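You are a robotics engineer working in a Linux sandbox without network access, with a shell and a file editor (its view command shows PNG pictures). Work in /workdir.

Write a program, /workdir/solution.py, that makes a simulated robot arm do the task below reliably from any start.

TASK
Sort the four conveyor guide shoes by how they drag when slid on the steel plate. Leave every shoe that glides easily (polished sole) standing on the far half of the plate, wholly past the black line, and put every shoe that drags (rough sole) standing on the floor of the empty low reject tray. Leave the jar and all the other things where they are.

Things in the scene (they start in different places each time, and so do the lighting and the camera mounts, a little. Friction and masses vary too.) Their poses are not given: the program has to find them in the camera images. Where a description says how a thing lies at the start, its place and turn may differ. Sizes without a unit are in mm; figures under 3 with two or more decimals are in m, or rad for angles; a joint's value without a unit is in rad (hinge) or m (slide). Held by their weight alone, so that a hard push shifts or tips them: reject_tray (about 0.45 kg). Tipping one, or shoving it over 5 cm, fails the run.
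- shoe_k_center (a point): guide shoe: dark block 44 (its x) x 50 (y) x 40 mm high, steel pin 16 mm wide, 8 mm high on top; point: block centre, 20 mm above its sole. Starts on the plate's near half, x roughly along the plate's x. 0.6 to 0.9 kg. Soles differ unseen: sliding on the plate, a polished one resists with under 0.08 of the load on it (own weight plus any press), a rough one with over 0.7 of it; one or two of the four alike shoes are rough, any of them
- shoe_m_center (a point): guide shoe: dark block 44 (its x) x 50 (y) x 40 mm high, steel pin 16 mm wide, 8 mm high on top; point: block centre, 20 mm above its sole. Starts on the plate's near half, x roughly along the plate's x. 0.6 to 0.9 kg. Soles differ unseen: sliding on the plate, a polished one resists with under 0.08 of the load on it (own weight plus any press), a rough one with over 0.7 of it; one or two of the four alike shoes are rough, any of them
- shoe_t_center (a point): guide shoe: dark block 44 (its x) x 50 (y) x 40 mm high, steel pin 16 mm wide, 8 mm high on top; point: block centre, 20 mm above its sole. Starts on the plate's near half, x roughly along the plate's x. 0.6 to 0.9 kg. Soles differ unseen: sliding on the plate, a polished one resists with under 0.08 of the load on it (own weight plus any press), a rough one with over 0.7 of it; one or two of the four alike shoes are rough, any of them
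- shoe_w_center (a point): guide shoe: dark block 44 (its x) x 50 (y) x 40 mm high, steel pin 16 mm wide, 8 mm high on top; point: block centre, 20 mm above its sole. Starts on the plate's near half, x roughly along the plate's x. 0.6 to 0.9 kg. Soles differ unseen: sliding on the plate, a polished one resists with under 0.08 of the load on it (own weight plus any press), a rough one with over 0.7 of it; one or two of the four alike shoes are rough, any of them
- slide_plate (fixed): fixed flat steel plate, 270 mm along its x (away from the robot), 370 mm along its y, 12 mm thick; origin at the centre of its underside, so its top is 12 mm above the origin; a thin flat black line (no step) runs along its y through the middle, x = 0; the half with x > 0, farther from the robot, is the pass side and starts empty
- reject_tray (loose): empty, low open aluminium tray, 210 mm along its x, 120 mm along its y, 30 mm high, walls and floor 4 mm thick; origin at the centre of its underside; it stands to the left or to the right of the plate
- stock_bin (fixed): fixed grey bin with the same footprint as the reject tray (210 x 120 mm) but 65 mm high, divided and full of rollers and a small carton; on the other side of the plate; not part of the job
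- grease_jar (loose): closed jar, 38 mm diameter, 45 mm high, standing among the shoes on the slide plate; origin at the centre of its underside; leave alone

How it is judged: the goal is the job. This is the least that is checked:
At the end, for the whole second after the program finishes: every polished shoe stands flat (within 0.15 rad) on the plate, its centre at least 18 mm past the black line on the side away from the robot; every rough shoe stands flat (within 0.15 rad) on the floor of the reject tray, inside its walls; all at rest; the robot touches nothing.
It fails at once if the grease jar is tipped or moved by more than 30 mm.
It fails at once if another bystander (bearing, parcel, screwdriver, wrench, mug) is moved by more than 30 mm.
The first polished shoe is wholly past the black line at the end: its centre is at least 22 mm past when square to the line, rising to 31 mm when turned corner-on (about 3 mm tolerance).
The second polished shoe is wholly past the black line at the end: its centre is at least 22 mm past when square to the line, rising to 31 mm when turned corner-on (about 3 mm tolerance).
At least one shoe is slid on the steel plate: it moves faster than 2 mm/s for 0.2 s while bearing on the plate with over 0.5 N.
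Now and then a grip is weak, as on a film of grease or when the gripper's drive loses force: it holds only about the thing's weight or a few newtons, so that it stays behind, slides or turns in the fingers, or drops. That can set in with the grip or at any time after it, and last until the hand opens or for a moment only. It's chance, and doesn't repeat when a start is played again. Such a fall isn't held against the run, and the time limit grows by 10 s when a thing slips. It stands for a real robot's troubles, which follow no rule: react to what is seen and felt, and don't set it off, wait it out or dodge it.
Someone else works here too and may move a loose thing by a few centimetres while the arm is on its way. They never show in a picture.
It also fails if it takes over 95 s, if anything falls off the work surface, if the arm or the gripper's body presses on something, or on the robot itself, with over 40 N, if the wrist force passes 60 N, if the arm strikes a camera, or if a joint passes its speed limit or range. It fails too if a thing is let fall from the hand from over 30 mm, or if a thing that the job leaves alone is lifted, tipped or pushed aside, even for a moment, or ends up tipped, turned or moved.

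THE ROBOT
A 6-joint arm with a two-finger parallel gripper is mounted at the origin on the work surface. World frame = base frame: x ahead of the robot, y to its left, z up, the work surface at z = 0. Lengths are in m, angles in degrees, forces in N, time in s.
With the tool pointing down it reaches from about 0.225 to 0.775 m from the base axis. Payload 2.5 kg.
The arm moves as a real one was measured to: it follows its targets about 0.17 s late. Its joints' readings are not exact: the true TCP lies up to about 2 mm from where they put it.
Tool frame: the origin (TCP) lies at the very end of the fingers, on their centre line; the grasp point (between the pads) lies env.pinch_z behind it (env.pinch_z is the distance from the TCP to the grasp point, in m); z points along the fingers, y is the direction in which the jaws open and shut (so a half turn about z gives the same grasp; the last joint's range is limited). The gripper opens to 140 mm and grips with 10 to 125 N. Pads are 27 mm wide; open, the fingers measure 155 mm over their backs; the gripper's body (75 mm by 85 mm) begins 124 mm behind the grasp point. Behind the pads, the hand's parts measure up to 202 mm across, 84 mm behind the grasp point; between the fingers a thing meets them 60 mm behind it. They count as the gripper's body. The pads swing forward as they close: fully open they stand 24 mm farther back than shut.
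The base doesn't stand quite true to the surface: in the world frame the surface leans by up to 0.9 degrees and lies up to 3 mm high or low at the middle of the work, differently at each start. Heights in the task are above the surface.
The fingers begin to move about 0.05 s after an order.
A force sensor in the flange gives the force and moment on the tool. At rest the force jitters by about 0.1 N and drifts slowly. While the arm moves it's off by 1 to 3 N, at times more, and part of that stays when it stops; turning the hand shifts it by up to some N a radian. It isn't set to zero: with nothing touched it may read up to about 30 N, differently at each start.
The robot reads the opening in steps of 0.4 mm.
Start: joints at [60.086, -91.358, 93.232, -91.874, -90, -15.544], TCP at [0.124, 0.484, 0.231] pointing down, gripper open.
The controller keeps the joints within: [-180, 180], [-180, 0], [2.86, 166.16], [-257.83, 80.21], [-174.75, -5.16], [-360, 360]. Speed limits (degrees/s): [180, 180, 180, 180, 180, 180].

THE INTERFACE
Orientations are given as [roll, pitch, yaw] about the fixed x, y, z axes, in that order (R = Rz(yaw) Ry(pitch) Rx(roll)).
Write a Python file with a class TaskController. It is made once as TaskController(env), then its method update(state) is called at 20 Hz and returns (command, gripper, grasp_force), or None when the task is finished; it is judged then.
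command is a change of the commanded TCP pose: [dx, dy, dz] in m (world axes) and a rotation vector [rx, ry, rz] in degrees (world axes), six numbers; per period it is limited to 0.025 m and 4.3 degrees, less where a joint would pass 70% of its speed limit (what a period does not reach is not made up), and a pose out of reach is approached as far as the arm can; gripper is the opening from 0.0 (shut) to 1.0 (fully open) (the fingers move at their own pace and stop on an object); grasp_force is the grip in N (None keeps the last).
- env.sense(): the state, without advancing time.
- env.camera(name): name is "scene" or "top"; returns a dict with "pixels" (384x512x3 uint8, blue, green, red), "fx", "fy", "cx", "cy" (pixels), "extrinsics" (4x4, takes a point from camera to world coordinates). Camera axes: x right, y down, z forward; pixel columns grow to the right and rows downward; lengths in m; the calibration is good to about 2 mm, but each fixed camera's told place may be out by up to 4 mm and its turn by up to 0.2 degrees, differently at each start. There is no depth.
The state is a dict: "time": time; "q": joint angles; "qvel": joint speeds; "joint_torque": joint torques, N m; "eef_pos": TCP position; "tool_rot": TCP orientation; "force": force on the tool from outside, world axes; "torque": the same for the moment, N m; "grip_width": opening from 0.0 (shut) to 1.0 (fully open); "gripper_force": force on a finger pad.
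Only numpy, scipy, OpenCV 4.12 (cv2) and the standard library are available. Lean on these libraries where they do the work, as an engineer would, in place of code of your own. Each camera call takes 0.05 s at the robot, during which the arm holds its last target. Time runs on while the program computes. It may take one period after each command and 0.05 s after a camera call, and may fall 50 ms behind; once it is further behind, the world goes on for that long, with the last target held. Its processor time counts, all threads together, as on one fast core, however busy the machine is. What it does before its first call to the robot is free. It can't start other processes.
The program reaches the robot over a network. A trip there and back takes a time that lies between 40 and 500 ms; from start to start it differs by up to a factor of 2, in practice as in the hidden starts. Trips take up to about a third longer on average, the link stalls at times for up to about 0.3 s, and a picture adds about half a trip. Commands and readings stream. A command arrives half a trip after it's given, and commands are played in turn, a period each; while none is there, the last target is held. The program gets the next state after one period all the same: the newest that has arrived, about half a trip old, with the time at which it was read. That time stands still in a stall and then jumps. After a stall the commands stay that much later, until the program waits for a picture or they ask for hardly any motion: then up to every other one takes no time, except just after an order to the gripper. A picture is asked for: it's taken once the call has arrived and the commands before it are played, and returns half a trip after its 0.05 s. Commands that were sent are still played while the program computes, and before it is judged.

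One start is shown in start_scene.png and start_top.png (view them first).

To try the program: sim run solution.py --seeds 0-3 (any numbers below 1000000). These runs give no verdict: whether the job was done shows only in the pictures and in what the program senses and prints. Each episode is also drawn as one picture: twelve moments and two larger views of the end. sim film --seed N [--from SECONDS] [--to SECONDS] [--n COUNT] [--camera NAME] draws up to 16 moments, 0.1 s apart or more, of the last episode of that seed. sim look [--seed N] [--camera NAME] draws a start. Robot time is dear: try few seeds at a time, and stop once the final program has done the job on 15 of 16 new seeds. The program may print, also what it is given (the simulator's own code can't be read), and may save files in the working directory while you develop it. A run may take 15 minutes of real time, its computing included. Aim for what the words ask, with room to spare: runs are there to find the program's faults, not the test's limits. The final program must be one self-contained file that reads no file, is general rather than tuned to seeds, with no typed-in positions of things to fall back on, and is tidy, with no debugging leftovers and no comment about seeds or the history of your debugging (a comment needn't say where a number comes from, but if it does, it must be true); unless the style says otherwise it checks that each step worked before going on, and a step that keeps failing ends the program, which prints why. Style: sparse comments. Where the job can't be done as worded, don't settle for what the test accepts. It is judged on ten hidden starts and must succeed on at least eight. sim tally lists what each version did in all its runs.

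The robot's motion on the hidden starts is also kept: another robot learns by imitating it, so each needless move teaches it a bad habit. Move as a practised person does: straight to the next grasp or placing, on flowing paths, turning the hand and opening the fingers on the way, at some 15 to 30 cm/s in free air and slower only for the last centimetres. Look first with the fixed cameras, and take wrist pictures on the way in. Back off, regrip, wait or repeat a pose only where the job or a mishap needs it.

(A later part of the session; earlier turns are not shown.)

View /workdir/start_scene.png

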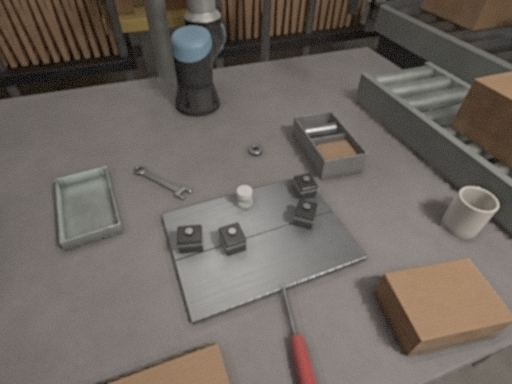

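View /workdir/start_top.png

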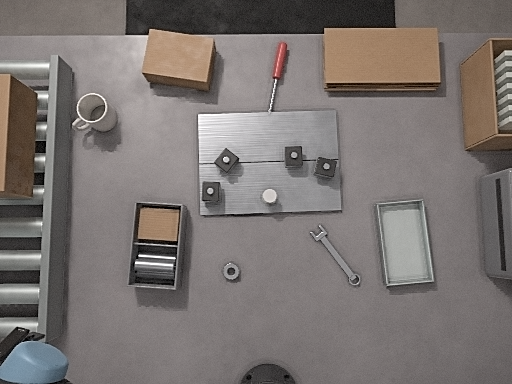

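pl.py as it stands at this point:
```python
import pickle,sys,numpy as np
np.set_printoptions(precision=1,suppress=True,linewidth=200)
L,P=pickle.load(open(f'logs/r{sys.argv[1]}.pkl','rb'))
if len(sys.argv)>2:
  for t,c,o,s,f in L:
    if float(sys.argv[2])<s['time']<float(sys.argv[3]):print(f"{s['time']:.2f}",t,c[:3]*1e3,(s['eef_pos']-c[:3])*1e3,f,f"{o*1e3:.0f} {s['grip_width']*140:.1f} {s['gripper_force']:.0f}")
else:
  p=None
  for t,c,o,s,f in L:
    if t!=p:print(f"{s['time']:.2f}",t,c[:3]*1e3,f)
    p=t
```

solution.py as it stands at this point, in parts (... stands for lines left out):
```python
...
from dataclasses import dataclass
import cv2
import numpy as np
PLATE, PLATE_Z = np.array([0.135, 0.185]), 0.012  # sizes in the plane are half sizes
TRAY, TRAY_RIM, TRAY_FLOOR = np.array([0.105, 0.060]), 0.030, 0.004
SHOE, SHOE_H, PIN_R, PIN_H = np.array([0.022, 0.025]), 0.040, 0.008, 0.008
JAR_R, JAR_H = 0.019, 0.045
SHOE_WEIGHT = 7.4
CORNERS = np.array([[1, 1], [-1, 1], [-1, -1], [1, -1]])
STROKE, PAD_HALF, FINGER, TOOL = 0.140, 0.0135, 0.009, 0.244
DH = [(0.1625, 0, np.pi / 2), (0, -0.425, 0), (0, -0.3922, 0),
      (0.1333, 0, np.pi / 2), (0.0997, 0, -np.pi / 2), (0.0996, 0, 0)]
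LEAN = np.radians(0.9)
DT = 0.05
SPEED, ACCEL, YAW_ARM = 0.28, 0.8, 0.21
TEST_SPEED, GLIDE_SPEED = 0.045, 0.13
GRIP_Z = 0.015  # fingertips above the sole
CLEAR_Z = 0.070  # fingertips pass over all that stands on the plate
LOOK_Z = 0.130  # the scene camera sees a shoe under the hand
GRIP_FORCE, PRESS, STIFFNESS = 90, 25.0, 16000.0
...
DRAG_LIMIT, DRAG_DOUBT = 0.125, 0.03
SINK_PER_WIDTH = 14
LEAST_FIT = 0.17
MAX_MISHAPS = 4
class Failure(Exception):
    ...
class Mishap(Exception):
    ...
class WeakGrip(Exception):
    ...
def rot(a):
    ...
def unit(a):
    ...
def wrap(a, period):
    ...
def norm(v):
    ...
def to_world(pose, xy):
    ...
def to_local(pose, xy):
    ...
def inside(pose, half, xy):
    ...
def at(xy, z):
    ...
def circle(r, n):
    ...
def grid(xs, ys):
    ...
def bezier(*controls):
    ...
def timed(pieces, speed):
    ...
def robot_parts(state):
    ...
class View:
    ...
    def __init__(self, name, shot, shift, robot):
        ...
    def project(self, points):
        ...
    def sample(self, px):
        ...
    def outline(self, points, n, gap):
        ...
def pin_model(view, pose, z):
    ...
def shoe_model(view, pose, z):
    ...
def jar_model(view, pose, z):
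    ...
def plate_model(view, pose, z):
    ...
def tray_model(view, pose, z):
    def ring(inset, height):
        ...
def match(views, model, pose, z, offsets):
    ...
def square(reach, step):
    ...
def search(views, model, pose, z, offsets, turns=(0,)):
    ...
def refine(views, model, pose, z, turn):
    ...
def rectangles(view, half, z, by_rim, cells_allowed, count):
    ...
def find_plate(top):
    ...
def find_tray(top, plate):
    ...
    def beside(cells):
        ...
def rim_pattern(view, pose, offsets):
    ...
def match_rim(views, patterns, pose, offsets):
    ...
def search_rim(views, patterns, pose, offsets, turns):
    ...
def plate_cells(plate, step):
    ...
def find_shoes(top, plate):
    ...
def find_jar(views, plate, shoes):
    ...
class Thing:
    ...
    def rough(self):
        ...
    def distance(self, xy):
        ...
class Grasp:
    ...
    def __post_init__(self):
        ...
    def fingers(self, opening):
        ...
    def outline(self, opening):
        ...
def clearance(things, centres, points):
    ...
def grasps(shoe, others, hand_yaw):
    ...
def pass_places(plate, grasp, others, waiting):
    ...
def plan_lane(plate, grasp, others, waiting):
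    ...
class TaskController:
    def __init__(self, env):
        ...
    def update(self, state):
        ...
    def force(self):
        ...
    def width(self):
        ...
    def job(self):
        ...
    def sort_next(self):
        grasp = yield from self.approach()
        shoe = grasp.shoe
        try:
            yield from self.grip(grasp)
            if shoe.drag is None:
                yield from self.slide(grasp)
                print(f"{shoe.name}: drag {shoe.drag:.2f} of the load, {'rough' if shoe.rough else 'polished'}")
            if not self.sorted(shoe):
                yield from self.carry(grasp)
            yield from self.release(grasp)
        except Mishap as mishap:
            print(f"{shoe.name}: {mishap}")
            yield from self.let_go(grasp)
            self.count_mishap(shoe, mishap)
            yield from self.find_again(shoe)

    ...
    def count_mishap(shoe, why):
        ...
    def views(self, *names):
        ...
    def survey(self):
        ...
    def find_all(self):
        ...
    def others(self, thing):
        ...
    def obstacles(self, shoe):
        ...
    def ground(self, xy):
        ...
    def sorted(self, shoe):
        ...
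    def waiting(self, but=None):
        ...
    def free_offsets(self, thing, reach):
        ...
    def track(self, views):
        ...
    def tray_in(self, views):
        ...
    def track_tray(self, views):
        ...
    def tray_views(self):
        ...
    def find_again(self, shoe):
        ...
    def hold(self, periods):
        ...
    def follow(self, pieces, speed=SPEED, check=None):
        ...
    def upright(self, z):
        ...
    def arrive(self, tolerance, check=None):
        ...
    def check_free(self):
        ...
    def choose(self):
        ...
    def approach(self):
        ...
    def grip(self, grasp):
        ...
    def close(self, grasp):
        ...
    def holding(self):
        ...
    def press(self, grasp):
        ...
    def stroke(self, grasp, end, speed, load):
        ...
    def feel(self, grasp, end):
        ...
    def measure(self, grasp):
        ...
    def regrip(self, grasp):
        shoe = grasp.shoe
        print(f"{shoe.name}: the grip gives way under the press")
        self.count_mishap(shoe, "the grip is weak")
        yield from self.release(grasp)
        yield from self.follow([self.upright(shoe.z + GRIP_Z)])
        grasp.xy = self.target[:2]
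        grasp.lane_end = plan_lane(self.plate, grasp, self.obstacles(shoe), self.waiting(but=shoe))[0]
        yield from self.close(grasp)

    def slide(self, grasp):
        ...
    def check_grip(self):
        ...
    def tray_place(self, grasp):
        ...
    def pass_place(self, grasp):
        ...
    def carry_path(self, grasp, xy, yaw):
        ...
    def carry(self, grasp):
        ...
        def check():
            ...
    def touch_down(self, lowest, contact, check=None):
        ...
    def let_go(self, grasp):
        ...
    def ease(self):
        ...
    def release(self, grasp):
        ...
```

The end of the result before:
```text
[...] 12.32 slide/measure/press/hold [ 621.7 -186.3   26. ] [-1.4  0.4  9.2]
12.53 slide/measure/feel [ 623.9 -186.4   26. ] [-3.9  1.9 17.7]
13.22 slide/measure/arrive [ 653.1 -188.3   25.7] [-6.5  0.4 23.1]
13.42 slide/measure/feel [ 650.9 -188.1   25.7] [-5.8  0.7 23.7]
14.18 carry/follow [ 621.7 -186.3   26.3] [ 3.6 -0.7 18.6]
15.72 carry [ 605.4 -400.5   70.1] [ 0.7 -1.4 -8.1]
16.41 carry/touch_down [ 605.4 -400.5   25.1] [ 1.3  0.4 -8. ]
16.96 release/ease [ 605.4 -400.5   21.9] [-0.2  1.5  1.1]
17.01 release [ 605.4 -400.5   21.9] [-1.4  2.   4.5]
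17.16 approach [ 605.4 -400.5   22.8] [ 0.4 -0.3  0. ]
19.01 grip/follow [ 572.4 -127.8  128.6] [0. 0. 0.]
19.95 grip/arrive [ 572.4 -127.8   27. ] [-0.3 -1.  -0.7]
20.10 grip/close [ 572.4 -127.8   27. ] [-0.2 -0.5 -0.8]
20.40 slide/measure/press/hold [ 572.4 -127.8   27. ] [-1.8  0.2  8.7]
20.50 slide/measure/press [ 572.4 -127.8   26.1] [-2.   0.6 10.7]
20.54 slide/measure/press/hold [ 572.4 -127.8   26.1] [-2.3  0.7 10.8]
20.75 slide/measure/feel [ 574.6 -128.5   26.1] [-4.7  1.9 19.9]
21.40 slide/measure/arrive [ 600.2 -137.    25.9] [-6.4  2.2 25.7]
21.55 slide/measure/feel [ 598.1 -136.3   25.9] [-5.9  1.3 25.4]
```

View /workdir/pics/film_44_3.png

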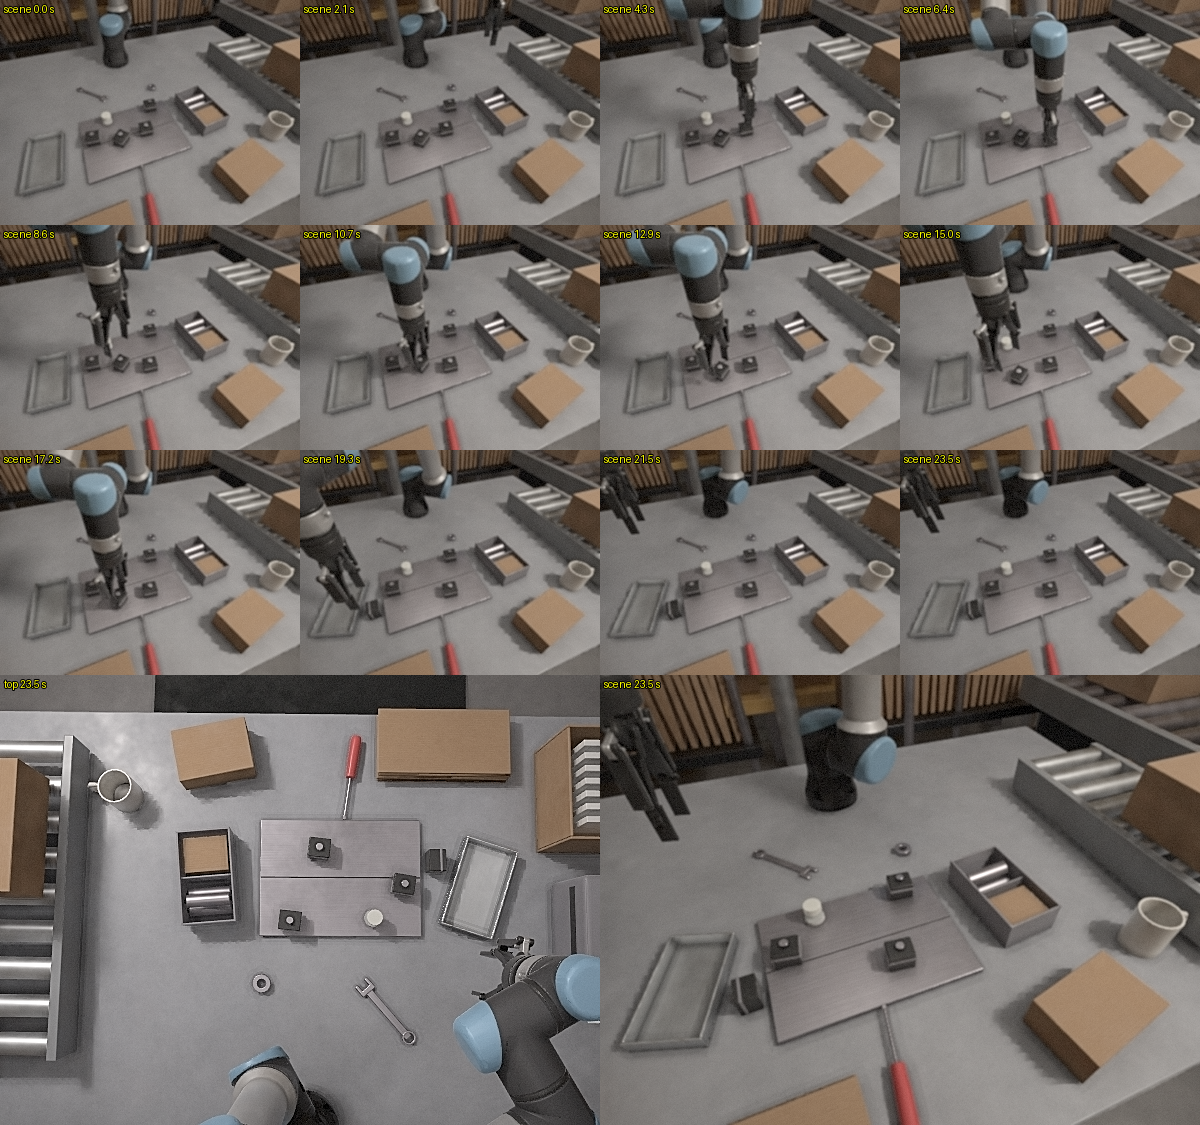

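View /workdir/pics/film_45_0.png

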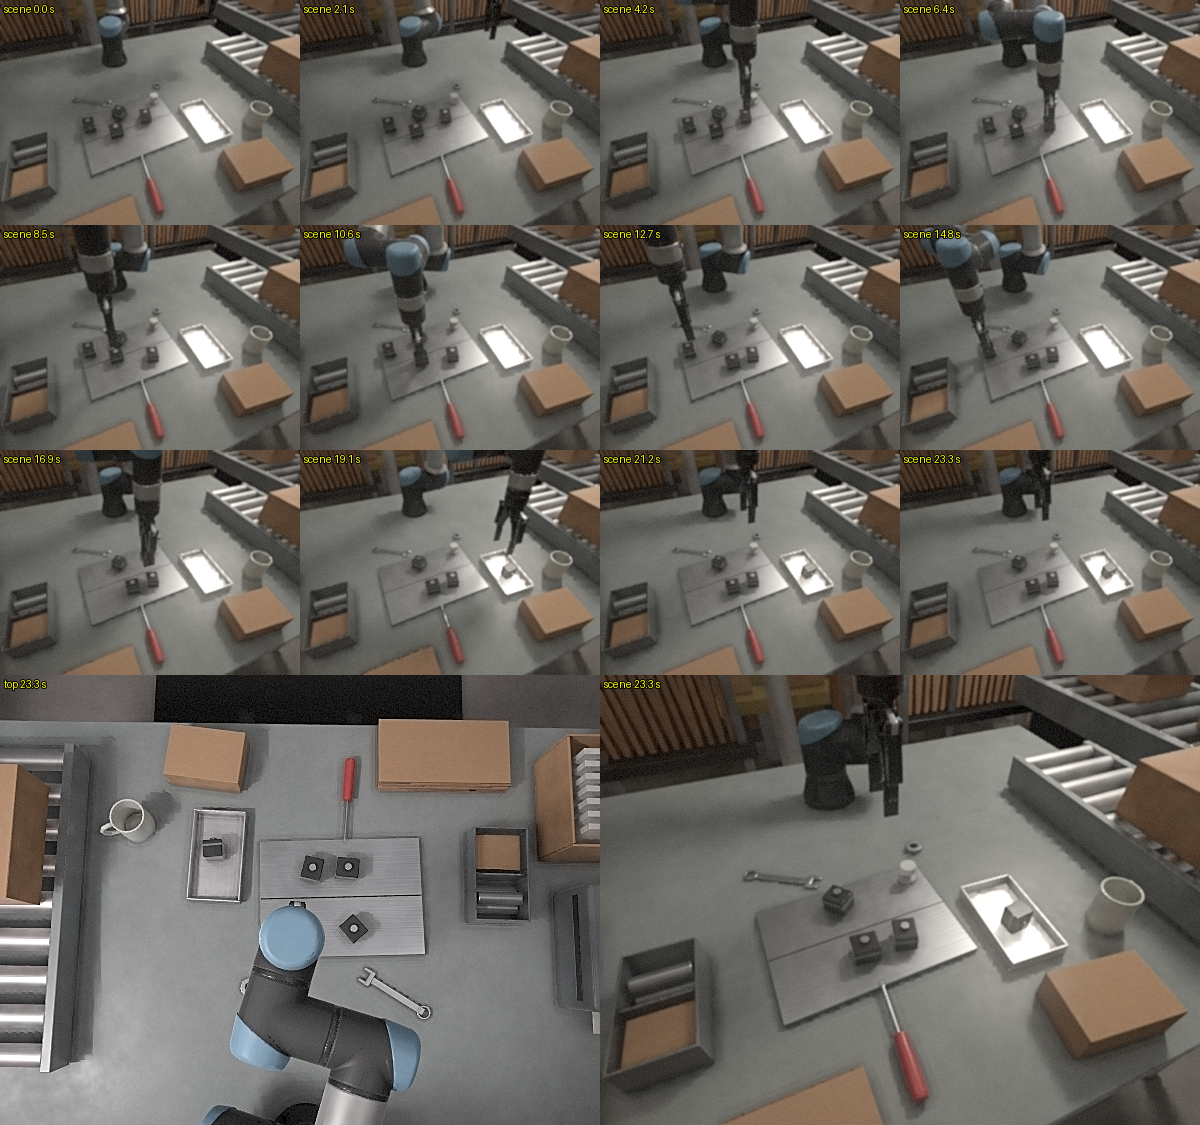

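```bash
cd /workdir; python - <<'E'
s=open('/workdir/solution.py').read()
a='''        self.count_mishap(shoe, "the grip is weak")
        yield from self.release(grasp)
'''
assert a in s
s=s.replace(a,'''        yield from self.release(grasp)
        self.count_mishap(shoe, "the grip is weak")
''')
open('/workdir/solution.py','w').write(s)
E
(sed 's/s.k=3;/s.k=7;/' inj.py; echo "MODE=[intray,lambda *a:False]")>injB.py; sim run injB.py --seeds 0-0
python - <<'E'
import pickle,numpy as np,cv2
L,P=pickle.load(open('/workdir/logs/r5729.pkl','rb'))
t=np.array([l[3]['time'] for l in L]);p=np.array([l[3]['eef_pos'] for l in L]);k=np.r_[True,np.diff(t)>.01];t,p=t[k],p[k]
v=np.linalg.norm(np.gradient(p,t,axis=0),axis=1);im=np.full((420,1650,3),255,'u1')
for y,c in((v*1200,(255,0,0)),(p[:,2]*1500,(0,0,255))):cv2.polylines(im,[np.c_[t*52,400-y].astype('i4')],False,c,2)
cv2.line(im,(0,400),(1650,400),0);cv2.imwrite('/workdir/m.png',im)
E
sed -n '/^# Control/,$p' solution.py
```

View /workdir/m.png

```text
seed 0: ran (26.47 s, 0.68 s of it while the program computed)
  peaks (forces smoothed over 0.04 s; joint_speed as a share of its limit): {'wrist_N': 26.55, 'joint_speed': 0.23}
  printed:
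    log 8854
    shoe 4: drag 0.06 of the load, polished
    shoe 3: the grip gives way under the press
    shoe 3: the grip gives way under the press
    shoe 3: drag 0.07 of the load, polished
    shoe 2: drag 0.20 of the load, rough
    INJECT drop 20.9
    shoe 2: slipped out of the fingers
    tray has moved by 6 mm
    Stopped: shoe 2 is not seen standing anywhere near.
seed 0 drawn, picture: /workdir/pics/film_47_0.png
1 run
# Control

class TaskController:
    def __init__(self, env):
        self.env = env
        self.shift = {"top": np.zeros(2), "scene": np.zeros(2)}
        self.state = self.target = self.tare = None
        self.plate = self.tray = self.rim = self.jar = None
        self.shoes = []
        self.opening = STROKE
        self.fresh = True
        self.steps = self.job()

    def update(self, state):
        self.fresh = self.state is None or state["time"] > self.state["time"]
        self.state = state
        if self.target is None:
            self.target = np.append(state["eef_pos"], np.radians(state["tool_rot"][2]))
        try:
            target = next(self.steps)
        except StopIteration:
            return None
        change, self.target = target - self.target, target
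        return [*change[:3], 0, 0, np.degrees(change[3])], self.opening / STROKE, GRIP_FORCE

    @property
    def force(self):
        return self.state["force"] - self.tare

    @property
    def width(self):
        return self.state["grip_width"] * STROKE

    def job(self):
        try:
            self.survey()
            while True:
                if not self.waiting():
                    yield from self.follow([self.upright(LOOK_Z)])
                    self.track(self.views("top", "scene"))
                    for shoe in self.shoes:
                        if shoe.fit < LEAST_FIT:
                            yield from self.find_again(shoe)
                    if not self.waiting():
                        break
                yield from self.sort_next()
            rough = sum(shoe.rough for shoe in self.shoes)
            if rough not in (1, 2):
                raise Failure(f"{rough} shoes dragged, but one or two should")
            print(f"Done: {4 - rough} shoes past the line, {rough} in the tray.")
        except Failure as failure:
            print(f"Stopped: {failure}.")
            yield from self.follow([self.upright(max(LOOK_Z, self.target[2]))])

    def sort_next(self):
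        grasp = yield from self.approach()
        shoe = grasp.shoe
        try:
            yield from self.grip(grasp)
            if shoe.drag is None:
                yield from self.slide(grasp)
                print(f"{shoe.name}: drag {shoe.drag:.2f} of the load, {'rough' if shoe.rough else 'polished'}")
            if not self.sorted(shoe):
                yield from self.carry(grasp)
            yield from self.release(grasp)
        except Mishap as mishap:
            print(f"{shoe.name}: {mishap}")
            yield from self.let_go(grasp)
            self.count_mishap(shoe, mishap)
            yield from self.find_again(shoe)

    @staticmethod
    def count_mishap(shoe, why):
        shoe.mishaps += 1
        if shoe.mishaps > MAX_MISHAPS:
            raise Failure(f"{shoe.name} keeps going wrong: {why}")

    # What is where

    def views(self, *names):
        return [View(name, self.env.camera(name), self.shift[name], robot_parts(self.env.sense()))
                for name in names]

    def survey(self):
        for _ in range(3):
            missing = self.find_all()
            if not missing:
                return
        raise Failure(f"can't find the {missing}")

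    def find_all(self):
        top, scene = self.views("top", "scene")
        plate, score = find_plate(top)
        if score < 0.2:
            return "plate"
        shoes, scores = zip(*find_shoes(top, plate))
        if min(scores) < 0.22:
            return "four shoes"
        tray, score = find_tray(top, plate)
        if score < 0.25:
            return "tray"

        # Meet between the two cameras, trusting the slanting one less along its line of sight.
        offsets = square(0.016, 0.001)
        apart = offsets[sum(match([scene], shoe_model, s, PLATE_Z, offsets)[0] for s in shoes).argmax()]
        sight = (plate[:2] - scene.eye[:2]) / norm(plate[:2] - scene.eye[:2])
        shift = 0.5 * apart - 0.25 * (apart @ sight) * sight
        top.eye[:2] += shift
        scene.eye[:2] += shift - apart
        plate, tray, *shoes = [pose + at(shift, 0) for pose in (plate, tray, *shoes)]
        jar, score = find_jar([top, scene], plate, shoes)
        if score < 0.15:
            return "jar"
        self.shift = {"top": shift, "scene": shift - apart}
        self.plate, self.tray = plate, tray
        self.rim = {view.name: rim_pattern(view, tray, np.zeros((1, 2))) for view in (top, scene)}
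        self.jar = Thing("jar", jar_model, jar, PLATE_Z)
        self.shoes = [Thing(f"shoe {i + 1}", shoe_model, pose, PLATE_Z) for i, pose in enumerate(shoes)]
        return None

    def others(self, thing):
        return [other for other in (*self.shoes, self.jar) if other is not thing]

    def obstacles(self, shoe):
        return [*self.others(shoe), Thing("tray", tray_model, self.tray, 0)]

    def ground(self, xy):
        if inside(self.plate, PLATE, xy):
            return PLATE_Z
        return TRAY_FLOOR if inside(self.tray, TRAY, xy) else 0

    def sorted(self, shoe):
        if shoe.drag is None:
            return False
        corners = to_world(shoe.pose, CORNERS * SHOE)
        if shoe.rough:
            return inside(self.tray, TRAY + 0.004, corners).all()
        return inside(self.plate, PLATE, shoe.pose[:2]) and to_local(self.plate, corners)[:, 0].min() > 0.008

    def waiting(self, but=None):
        return [shoe for shoe in self.shoes if shoe is not but and not self.sorted(shoe)]

    def free_offsets(self, thing, reach):
        offsets = square(reach, 0.003)
        taken = np.array([other.pose[:2] for other in self.others(thing)])
        return offsets[norm((thing.pose[:2] + offsets)[:, None] - taken).min(1) > 0.036]

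    def track(self, views):
        """Follow the shoes and the jar; says whether any has moved."""
        moved = False
        for thing in (*self.shoes, self.jar):
            model, pose, z = thing.model, thing.pose, thing.z
            if match(views, model, pose, z, np.zeros((1, 2)))[1][0] < 0.6:
                continue
            thing.fit = search(views, model, pose, z, square(0.004, 0.002))[1]
            if thing.fit > 0.26:
                continue
            turn, least = (15, 0.24) if model is shoe_model else (0, 0.33)
            new = search(views, model, pose, z, self.free_offsets(thing, 0.054), np.unique([-turn, 0, turn]))[0]
            new = search(views, model, new, z, square(0.006, 0.002), np.unique(np.arange(-6, 6) * turn))[0]
            new, score = refine(views, model, new, z, turn / 4)
            if score > max(least, thing.fit + 0.1) and norm(new[:2] - pose[:2]) > 0.006:
                print(f"{thing.name} has moved by {1000 * norm(new[:2] - pose[:2]):.0f} mm")
                thing.pose, thing.fit, moved = new, score, True
        return moved

    def tray_in(self, views):
        return np.ravel(match_rim(views, self.rim, self.tray, np.zeros((1, 2))))

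    def track_tray(self, views):
        """Follow the tray and what stands in it; says whether it has moved."""
        stay, seen = self.tray_in(views)
        if seen < 0.35 or stay > 0.85:
            return False
        new = search_rim(views, self.rim, self.tray, square(0.051, 0.003), range(-12, 13, 3))[0]
        new, score = search_rim(views, self.rim, new, square(0.003, 0.001), range(-2, 3))
        shift = norm(to_world(new, CORNERS * TRAY) - to_world(self.tray, CORNERS * TRAY)).max()
        if score < max(0.45, stay + 0.1) or shift < 0.006:
            return False
        print(f"tray has moved by {1000 * norm(new[:2] - self.tray[:2]):.0f} mm")
        for shoe in self.shoes:
            if shoe.z == TRAY_FLOOR:
                xy = to_world(new, to_local(self.tray, shoe.pose[:2]))
                shoe.pose = np.append(xy, shoe.pose[2] + new[2] - self.tray[2])
        self.tray = new
        return True

    def tray_views(self):
        views = self.views("scene")
        return views if self.tray_in(views)[1] > 0.6 else views + self.views("top")

    def find_again(self, shoe):
        """Look for a shoe that got away: from above it first, then with the arm out of the way."""
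        yield from self.follow([self.upright(max(LOOK_Z, self.target[2]))])
        for aside in (False, True):
            if aside:
                x, y, _, yaw = self.target
                xy = max(np.hypot(x, y) - 0.2, 0.3) * unit(np.arctan2(y, x) - 0.3)
                yield from self.follow([bezier(self.target, np.array([*xy, 0.2, yaw]))])
            yield from self.hold(4)
            views = self.views("top", "scene")
            self.track_tray(views)
            offsets = self.free_offsets(shoe, 0.12 if aside else 0.075)
            pose = search(views, shoe_model, shoe.pose, shoe.z, offsets, range(0, 90, 15))[0]
            z = self.ground(pose[:2])
            pose = search(views, shoe_model, pose, z, square(0.012, 0.002), range(0, 180, 10))[0]
            pose, score = refine(views, shoe_model, pose, z, 2.5)
            if score > 0.27 and search(views, pin_model, pose, z, square(0.002, 0.002))[1] > 0.1:
                shoe.pose, shoe.z, shoe.fit = pose, z, score
                return
        raise Failure(f"{shoe.name} is not seen standing anywhere near")

    # Motion

    def hold(self, periods):
        for _ in range(periods):
            yield self.target

    def follow(self, pieces, speed=SPEED, check=None):
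        for target in timed(pieces, speed):
            yield target
            if check:
                check()

    def upright(self, z):
        return bezier(self.target, np.array([*self.target[:2], z, self.target[3]]))

    def arrive(self, tolerance, check=None):
        for _ in range(30):
            if norm(self.state["eef_pos"] - self.target[:3]) < tolerance:
                return
            yield self.target
            if check:
                check()
        raise Mishap("the hand didn't reach its target")

    def check_free(self):
        if self.force[2] > 12 or norm(self.force[:2]) > 15:
            raise Mishap("the hand met something")

    # The steps of the job

    def choose(self):
        options = []
        for shoe in self.waiting():
            others = self.obstacles(shoe)
            for grasp in grasps(shoe, others, self.target[3]):
                cost = 40 * max(0.013 - grasp.room, 0) + 10 * (grasp.room < 0.004)
                cost += 0.05 * abs(grasp.yaw - self.target[3]) + 0.25 * norm(grasp.xy - self.target[:2])
                if shoe.drag is None:
                    grasp.lane_end, lane_cost = plan_lane(self.plate, grasp, others, self.waiting(but=shoe))
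                    cost += lane_cost
                options.append((cost, grasp))
        cost, grasp = min(options, key=lambda option: option[0])
        if cost >= 10:
            raise Failure("no shoe has room to be gripped and slid")
        return grasp

    def approach(self):
        """Swing over the next shoe and check on the way in that nothing has moved."""
        while True:
            grasp = self.choose()
            end = np.array([*grasp.xy, LOOK_Z, grasp.yaw])
            rise = self.upright(max(CLEAR_Z, self.target[2]))
            start, up = rise[-1], np.array([0, 0, 1, 0])
            arch = up * min(norm(end[:2] - start[:2]), 0.15) / 6
            for target in timed([rise, bezier(start, start + up * max(LOOK_Z - start[2], 0), end + arch, end)], SPEED):
                if self.state["eef_pos"][2] > CLEAR_Z - 0.005:
                    self.opening = grasp.opening
                yield target
            self.opening = grasp.opening
            views = self.views("scene")
            self.track_tray(views)
            moved = self.track(views)
            if grasp.shoe.fit < LEAST_FIT:
                yield from self.find_again(grasp.shoe)
            elif not moved:
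                return grasp
            self.count_mishap(grasp.shoe, "things keep moving")

    def grip(self, grasp):
        shoe = grasp.shoe
        self.tare = self.state["force"]
        yield from self.follow([self.upright(shoe.z + GRIP_Z)], 0.18, self.check_free)
        yield from self.arrive(0.008, self.check_free)
        yield from self.close(grasp)

    def close(self, grasp):
        self.opening = 0
        free, squeezed = [self.state["force"]], 0
        for _ in range(25):
            yield self.target
            if self.width > grasp.width + 0.008:
                free.append(self.state["force"])
            squeezed += self.state["gripper_force"] > 0.5
            if self.state["gripper_force"] > 0.8 * GRIP_FORCE or squeezed > 6:
                break
        self.tare = np.median(free[-5:], 0)
        if not self.holding():
            raise Mishap(f"the fingers closed to {1000 * self.width:.0f} mm")
        jaw = unit(grasp.yaw + np.pi / 2)
        grasp.shoe.pose[:2] += jaw * (jaw @ (grasp.xy - grasp.shoe.pose[:2]))

    def holding(self):
        return 2 * SHOE[0] - 0.01 < self.width < 2 * SHOE[1] + 0.003

    def press(self, grasp):
        yield from self.hold(2)
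        yield self.target - [0, 0, np.clip(PRESS - self.force[2], 0, 0.85 * PRESS) / STIFFNESS, 0]
        yield from self.hold(4)
        for _ in range(14):
            if self.force[2] > 0.55 * PRESS:
                return
            yield self.stroke(grasp, self.target[:2], 0, PRESS)
        raise WeakGrip

    def stroke(self, grasp, end, speed, load):
        """Next target of a slide towards end that keeps the press near load."""
        way = end - self.target[:2]
        step = way * min(1, speed * DT / max(norm(way), 1e-9))
        sink = (load - self.force[2]) / STIFFNESS * DT / 0.6 if self.fresh else 0
        grasp.shoe.pose[:2] += step
        return self.target + [*step, -sink, 0]

    def feel(self, grasp, end):
        """Drag over load in the first 2 cm of a slide towards end."""
        start = self.state["eef_pos"][:2]
        way = (end - self.target[:2]) / norm(end - self.target[:2])
        forces = []
        for _ in range(50):
            yield self.stroke(grasp, end, TEST_SPEED, PRESS)
            gone = (self.state["eef_pos"][:2] - start) @ way
            self.check_grip()
            if self.force[2] < 0.35 * PRESS:
                raise WeakGrip
            if gone > 0.004 and self.fresh:
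                forces.append(self.force)
            if gone > 0.018 and len(forces) >= 4:
                force = np.mean(forces, 0)
                return -(force[:2] @ way) / (SHOE_WEIGHT + force[2])
        raise Mishap("the shoe didn't slide")

    def measure(self, grasp):
        yield from self.press(grasp)
        drag = yield from self.feel(grasp, grasp.lane_end)
        if abs(drag - DRAG_LIMIT) < DRAG_DOUBT:
            # A stroke back cancels the sensor's offset.
            yield from self.arrive(0.004)
            drag = (drag + (yield from self.feel(grasp, grasp.xy))) / 2
        return drag

    def regrip(self, grasp):
        shoe = grasp.shoe
        print(f"{shoe.name}: the grip gives way under the press")
        yield from self.release(grasp)
        self.count_mishap(shoe, "the grip is weak")
        yield from self.follow([self.upright(shoe.z + GRIP_Z)])
        grasp.xy = self.target[:2]
        grasp.lane_end = plan_lane(self.plate, grasp, self.obstacles(shoe), self.waiting(but=shoe))[0]
        yield from self.close(grasp)

    def slide(self, grasp):
        """Feel the drag, and if the shoe glides, slide it on to the end of its lane."""
        shoe = grasp.shoe
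        while shoe.drag is None:
            try:
                shoe.drag = yield from self.measure(grasp)
            except WeakGrip:
                yield from self.regrip(grasp)
        if shoe.rough or to_local(self.plate, grasp.lane_end)[0] < 0.055:
            return
        speed = TEST_SPEED
        while (left := norm(grasp.lane_end - self.target[:2])) > 1e-6:
            speed = min(speed + ACCEL * DT / 2, GLIDE_SPEED, np.sqrt(ACCEL * left))
            yield self.stroke(grasp, grasp.lane_end, speed, 2.0)
            self.check_grip()
        yield from self.arrive(0.006)

    def check_grip(self):
        if not self.holding():
            raise Mishap("slipped out of the fingers")

    def tray_place(self, grasp):
        """A place and hand yaw in the tray, towards one end so that there is room for a second shoe."""
        along = np.linspace(-0.072, 0.072, 37)
        places = to_world(self.tray, grid(along, [0]))
        options = []
        for quarter in (0, 1):
            yaw = self.target[3] + wrap(self.tray[2] + quarter * np.pi / 2 - self.target[3], np.pi)
            body = grasp.outline(grasp.width + 0.016) @ rot(yaw - grasp.yaw).T
            room = clearance(self.obstacles(grasp.shoe), places, body)
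            cost = 20 * np.maximum(0.016 - room, 0) + 10 * np.maximum(0.044 - np.abs(along), 0)
            cost += norm(places - self.target[:2]) + 0.1 * abs(yaw - self.target[3])
            options.append((cost.min(), places[cost.argmin()], yaw))
        return min(options, key=lambda option: option[0])[1:]

    def pass_place(self, grasp):
        places, cost = pass_places(self.plate, grasp, self.others(grasp.shoe), self.waiting(but=grasp.shoe))
        return places[(cost + norm(places - self.target[:2])).argmin()], grasp.yaw

    def carry_path(self, grasp, xy, yaw):
        """A low path to above xy that bends round what stands in the way, or else passes over it."""
        start, others = self.target, self.others(grasp.shoe)
        across = rot(np.pi / 2) @ (xy - start[:2]) / max(norm(xy - start[:2]), 1e-6)
        body = grasp.outline(grasp.width) @ rot(start[3] - grasp.yaw).T
        options = []
        for bulge in np.linspace(-0.18, 0.18, 13):
            line = bezier(start[:2], (start[:2] + xy) / 2 + bulge * across, xy)
            room = np.min([o.distance(line) for o in others], 0) - norm(body).max()
            over = clearance(others, line, body).min() < 0.015 or room[8:].min() < 0.012
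            over_jar = self.jar.distance(line).min() < 0.04
            options.append((norm(np.diff(line, axis=0)).sum() + 0.06 * over + 0.15 * over_jar, over, line))
        _, over, line = min(options, key=lambda option: option[0])
        low = TRAY_RIM + GRIP_Z + 0.026
        high = PLATE_Z + SHOE_H + PIN_H + GRIP_Z + 0.022 if over else low
        u = np.linspace(0, 1, len(line))
        path = np.column_stack([line, np.full(len(u), high), start[3] + (yaw - start[3]) * u * u * (3 - 2 * u)])
        corner = min(np.searchsorted(np.cumsum(norm(np.diff(line, axis=0))), 0.035) + 1, len(u) // 2)
        rise = self.upright(max(high - (0.016 if over else 0.03), start[2]))
        return [rise, bezier(rise[-1], path[0], path[corner]), path[corner:]]

    def carry(self, grasp):
        shoe, start, width = grasp.shoe, self.target, self.width
        above_sole = self.state["eef_pos"][2] - shoe.z
        offset, turn = to_local(start[[0, 1, 3]], shoe.pose[:2]), shoe.pose[2] - start[3]

        def check():
            self.check_grip()
            hand = np.append(self.state["eef_pos"][:2], np.radians(self.state["tool_rot"][2]))
            shoe.pose = np.append(to_world(hand, offset), hand[2] + turn)

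        for _ in range(3):
            xy, yaw = self.tray_place(grasp) if shoe.rough else self.pass_place(grasp)
            yield from self.follow(self.carry_path(grasp, xy, yaw), check=check)
            if not shoe.rough or not self.track_tray(self.tray_views()):
                break
        hanging = self.force[2]
        shoe.z = self.ground(xy)
        expected = shoe.z + above_sole
        doubt = LEAN * norm(xy - start[:2]) + 0.002
        for target in timed([self.upright(expected + doubt)], 0.12):
            # The fingers close further on a shoe that has sunk towards their tips.
            sunk = np.clip(SINK_PER_WIDTH * (width - self.width - 0.0002), 0, 0.025)
            target[2] = max(target[2], expected + doubt + sunk)
            yield target
            check()
            if self.force[2] > hanging + 12:
                raise Mishap("it met something on the way down")
        yield from self.touch_down(expected - doubt - 0.003, min(hanging + 7, 1.5), check)

    def touch_down(self, lowest, contact, check=None):
        """Creep down until the ground takes the weight; the short lead on the arm bounds the force."""
        for _ in range(200):
            z = self.state["eef_pos"][2]
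            if self.force[2] > contact or z < lowest:
                break
            yield np.array([*self.target[:2], min(self.target[2], z - 0.0026), self.target[3]])
            if check:
                check()

    def let_go(self, grasp):
        """Stop, set down whatever still hangs in the fingers, and open them."""
        yield from self.ease()
        yield from self.hold(4)
        if self.opening == 0 and self.width > PIN_R:
            yield from self.touch_down(GRIP_Z - 0.008, -2.0)
        yield from self.release(grasp)

    def ease(self):
        yield np.array([*self.target[:2], max(self.target[2], self.state["eef_pos"][2]), self.target[3]])

    def release(self, grasp):
        self.opening = self.opening or max(min(grasp.opening, grasp.width + 0.018), self.width + 0.016)
        yield from self.ease()
        for _ in range(20):
            if self.width > self.opening - 0.012 and self.state["gripper_force"] < 1:
                return
            yield self.target
        raise Failure("the fingers don't open")
```

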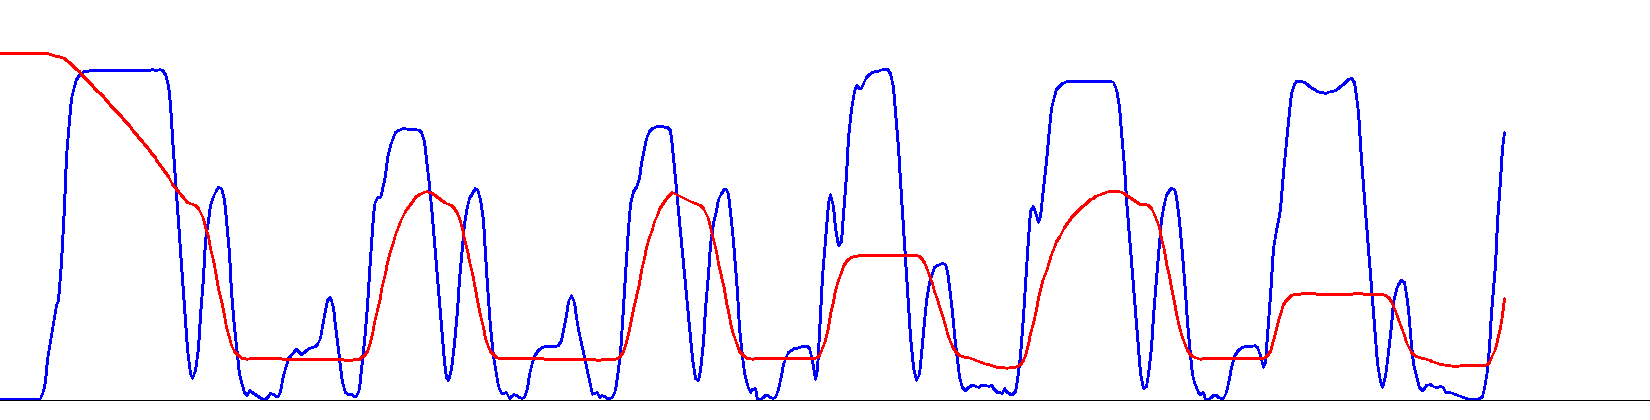

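```bash
cd /workdir; python pl.py 8854 9.2 13.6 | cut -c1-140 | awk 'NR%2'; python pl.py 8854 20.6 21.8| cut -c1-140; sim film --seed 0 --from 20.8 --to 21.9 --n 12
```

View /workdir/pics/film_47_0.png

```text
9.21 slide/measure/press/hold [ 542.2 -136.3   27. ] [ 0.3 -0.2  0.5] [0.2 0.3 6.5] 0 40.5 90
9.32 slide/measure/press/hold [ 542.2 -136.3   25.9] [ 0.3 -0.2  1.6] [-0.1  0.6  6.9] 0 40.5 90
9.41 slide/measure/press/hold [ 542.2 -136.3   25.9] [ 0.4 -0.2  1.6] [ 1.3 -0.1 -0.9] 0 41.6 67
9.45 slide/measure/press [ 542.2 -136.3   25.9] [ 0.3 -0.2  1.4] [-0.2  0.5  5.8] 0 42.4 44
9.61 slide/measure/press [ 542.2 -136.3   25.7] [ 0.3 -0.2  0.8] [0.5 0.  5. ] 0 42.4 39
9.72 slide/measure/press [ 542.2 -136.3   25.4] [ 0.3 -0.2  0.9] [ 0.1 -0.1  4.9] 0 42.4 39
9.80 slide/measure/press [ 542.2 -136.3   25.2] [ 0.3 -0.2  1. ] [0.2 0.1 5. ] 0 42.4 39
9.92 slide/measure/press [ 542.2 -136.3   25. ] [ 0.3 -0.2  1. ] [ 0.2 -0.   5.3] 0 42.4 39
10.02 slide/measure/press [ 542.2 -136.3   24.8] [ 0.3 -0.2  1. ] [-0.2 -0.2  5.2] 0 42.8 39
10.12 slide/measure/press [ 542.2 -136.3   24.6] [ 0.3 -0.2  1. ] [0.5 0.  5.3] 0 42.8 39
10.22 slide/regrip/release/ease [ 542.2 -136.3   25.4] [ 0.3 -0.2  0. ] [ 0.2 -0.   5.1] 62 42.8 39
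10.32 slide/regrip/release [ 542.2 -136.3   25.4] [ 0.3 -0.2 -0.2] [ 0.3 -0.2  5.1] 62 42.8 39
10.42 slide/regrip/follow [ 542.2 -136.3   26.2] [ 0.1 -0.  -1.3] [0.3 0.4 0.5] 62 52.7 0
10.50 slide/regrip/close [ 542.2 -136.3   27. ] [-0.   0.  -1.9] [0.5 0.5 0.5] 0 61.9 0
10.61 slide/regrip/close [ 542.2 -136.3   27. ] [-0.   0.  -1.6] [0.4 0.3 0.1] 0 61.9 0
10.72 slide/regrip/close [ 542.2 -136.3   27. ] [ 0.   0.  -0.7] [0.5 0.2 0.8] 0 52.0 0
10.81 slide/measure/press/hold [ 542.2 -136.3   27. ] [ 0.2 -0.1 -0. ] [-0.5 -0.1  1.6] 0 40.5 90
10.92 slide/measure/press [ 542.2 -136.3   25.7] [ 0.1 -0.   1.3] [ 0.2  0.1 -0.2] 0 40.5 90
11.01 slide/measure/press/hold [ 542.2 -136.3   25.7] [ 0.1 -0.   1.3] [ 0.1  0.1 -0.5] 0 40.5 90
11.11 slide/measure/press/hold [ 542.2 -136.3   25.7] [-0.   0.   1.1] [-1.1  0.3  2.5] 0 42.0 49
11.21 slide/measure/press [ 542.2 -136.3   25.5] [ 0.3 -0.2  1.1] [-1.   0.5  5.3] 0 42.4 47
11.31 slide/measure/press [ 542.2 -136.3   25.3] [ 0.3 -0.2  1. ] [-1.3  0.2  5.2] 0 42.4 47
11.40 slide/measure/press [ 542.2 -136.3   25.1] [ 0.3 -0.2  1.1] [-1.3  0.1  5.6] 0 42.4 47
11.51 slide/measure/press [ 542.2 -136.3   24.9] [ 0.3 -0.2  1.1] [-1.1  0.2  5.2] 0 42.4 47
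11.61 slide/measure/press [ 542.2 -136.3   24.6] [ 0.3 -0.2  1.1] [-1.2  0.2  5.4] 0 42.4 47
11.71 slide/measure/press [ 542.2 -136.3   24.4] [ 0.3 -0.2  1.1] [-0.9  0.2  5.6] 0 42.4 47
11.82 slide/measure/press [ 542.2 -136.3   24.2] [ 0.3 -0.2  1.1] [-0.7  0.1  5.3] 0 42.4 47
11.89 slide/regrip/release [ 542.2 -136.3   25.2] [ 0.3 -0.2 -0.1] [-0.3 -0.   5.3] 62 42.4 47
12.02 slide/regrip/release [ 542.2 -136.3   25.2] [ 0.3 -0.2 -0.3] [-0.3 -0.   5.1] 62 42.4 47
12.10 slide/regrip/follow [ 542.2 -136.3   27. ] [-0.   0.  -2.3] [-0.   0.1 -0.4] 62 60.0 0
12.22 slide/regrip/close [ 542.2 -136.3   27. ] [ 0.  -0.  -1.9] [-0.1  0.3 -0.4] 0 61.9 0
12.32 slide/regrip/close [ 542.2 -136.3   27. ] [-0.   0.  -1.3] [-0.   0.6 -0.5] 0 61.9 0
12.42 slide/regrip/close [ 542.2 -136.3   27. ] [ 0.1 -0.1 -0.4] [-2.6  1.   8.1] 0 41.3 71
12.51 slide/measure/press/hold [ 542.2 -136.3   27. ] [ 0.1 -0.1 -0.1] [ 0.6 -0.2 -0.4] 0 40.5 90
12.62 slide/measure/press/hold [ 542.2 -136.3   25.7] [0.  0.  1.3] [ 0.6 -0.4 -0.7] 0 40.5 90
12.71 slide/measure/press/hold [ 542.2 -136.3   25.7] [0.  0.  1.3] [ 0.6 -0.3 -0.8] 0 40.5 90
12.82 slide/measure/press [ 542.2 -136.3   25.6] [ 0.3 -0.2  1.2] [-0.3  0.1  8.9] 0 40.5 91
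12.91 slide/measure/press [ 542.2 -136.3   25.4] [ 0.6 -0.3  1.3] [-0.6 -0.2 12.5] 0 40.5 91
13.01 slide/measure/feel [ 543.8 -134.7   25.3] [-0.9 -2.   1.4] [-0.4 -0.3 14.1] 0 40.5 91
13.12 slide/measure/feel [ 547.  -131.5   25.2] [-4.  -5.2  1.5] [-0.6 -0.1 15.6] 0 40.5 92
13.22 slide/measure/feel [ 550.2 -128.4   25.1] [-6.9 -8.2  1.6] [-1.2 -1.7 16.5] 0 40.5 92
13.31 slide/measure/feel [ 553.5 -125.2   25.1] [ -8.5 -10.    1.7] [-1.4 -1.9 17.1] 0 40.5 92
13.40 slide/measure/feel [ 556.7 -122.1   25. ] [ -9.2 -10.8   1.7] [-1.6 -1.3 18.3] 0 40.5 92
13.52 slide/measure/feel [ 559.9 -118.9   24.9] [ -8.7 -10.5   1.8] [-1.5 -0.8 20. ] 0 40.5 92
20.61 carry/follow [568.2 211.5  97. ] [ -8.3 -55.3  -0.7] [ 1.4  0.6 -8.7] 0 46.2 90
20.66 carry [568.2 211.5  95.9] [ -6.5 -43.1   0.5] [ 1.   0.5 -8.6] 0 46.2 90
20.94 carry [568.2 211.5  93.3] [-1.2 -4.5  2.9] [ 0.2  0.5 -8.2] 0 46.2 90
21.01 carry [568.2 211.5  88.7] [-0.9 -2.1  7.4] [ 0.1  0.7 -7.9] 0 46.2 90
21.06 carry [568.2 211.5  83. ] [-0.7 -1.2 13.1] [ 0.2 -0.2 -7.7] 0 46.2 90
21.09 carry [568.2 211.5  77.2] [-0.7 -0.8 18.7] [ 0.7 -0.4 -6.7] 0 47.4 66
21.16 let_go/ease [568.2 211.5  95.1] [-0.1 -0.3  0. ] [ 0.5 -0.3  1.5] 0 62.6 0
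21.21 let_go/hold [568.2 211.5  95.1] [ 0.1 -0.2 -1.9] [ 0.4 -0.3  1.7] 0 69.5 0
21.26 let_go/hold [568.2 211.5  95.1] [ 0.2 -0.1 -5. ] [ 1.  -0.1  1.1] 0 69.9 0
21.31 let_go/hold [568.2 211.5  95.1] [ 0.  -0.  -8.6] [-0.3  0.3 -2.5] 0 69.9 0
21.36 let_go/hold [568.2 211.5  95.1] [-0.5 -0.1 -8.6] [ 0.1 -0.  -0.3] 0 69.9 0
21.41 let_go/release/ease [568.2 211.5  95.1] [-0.2 -0.1 -5.7] [0.6 0.9 0.7] 86 69.9 0
21.45 let_go/release [568.2 211.5  95.1] [ 0.1 -0.  -3.6] [0.1 0.2 0.2] 86 69.1 0
21.51 let_go/release [568.2 211.5  95.1] [ 0.1  0.  -1.8] [ 0.2  0.4 -0.3] 86 56.2 0
21.56 let_go/release [568.2 211.5  95.1] [ 0.1  0.  -1. ] [ 0.4  0.1 -0.5] 86 50.0 0
21.58 let_go/release [568.2 211.5  95.1] [ 0.1  0.  -0.8] [ 0.4  0.  -0.3] 86 55.4 0
21.65 let_go/release [568.2 211.5  95.1] [ 0.   0.  -0.3] [ 0.5  0.2 -0.2] 86 72.2 0
21.69 find_again/follow [568.2 211.5  96. ] [ 0.  -0.  -1.1] [ 0.3  0.1 -0.1] 86 82.5 0
21.75 find_again/follow [568.2 211.5  98.5] [ 0.   0.  -3.5] [ 0.5  0.5 -0.5] 86 85.9 0
picture: /workdir/pics/part_1_0.png
```

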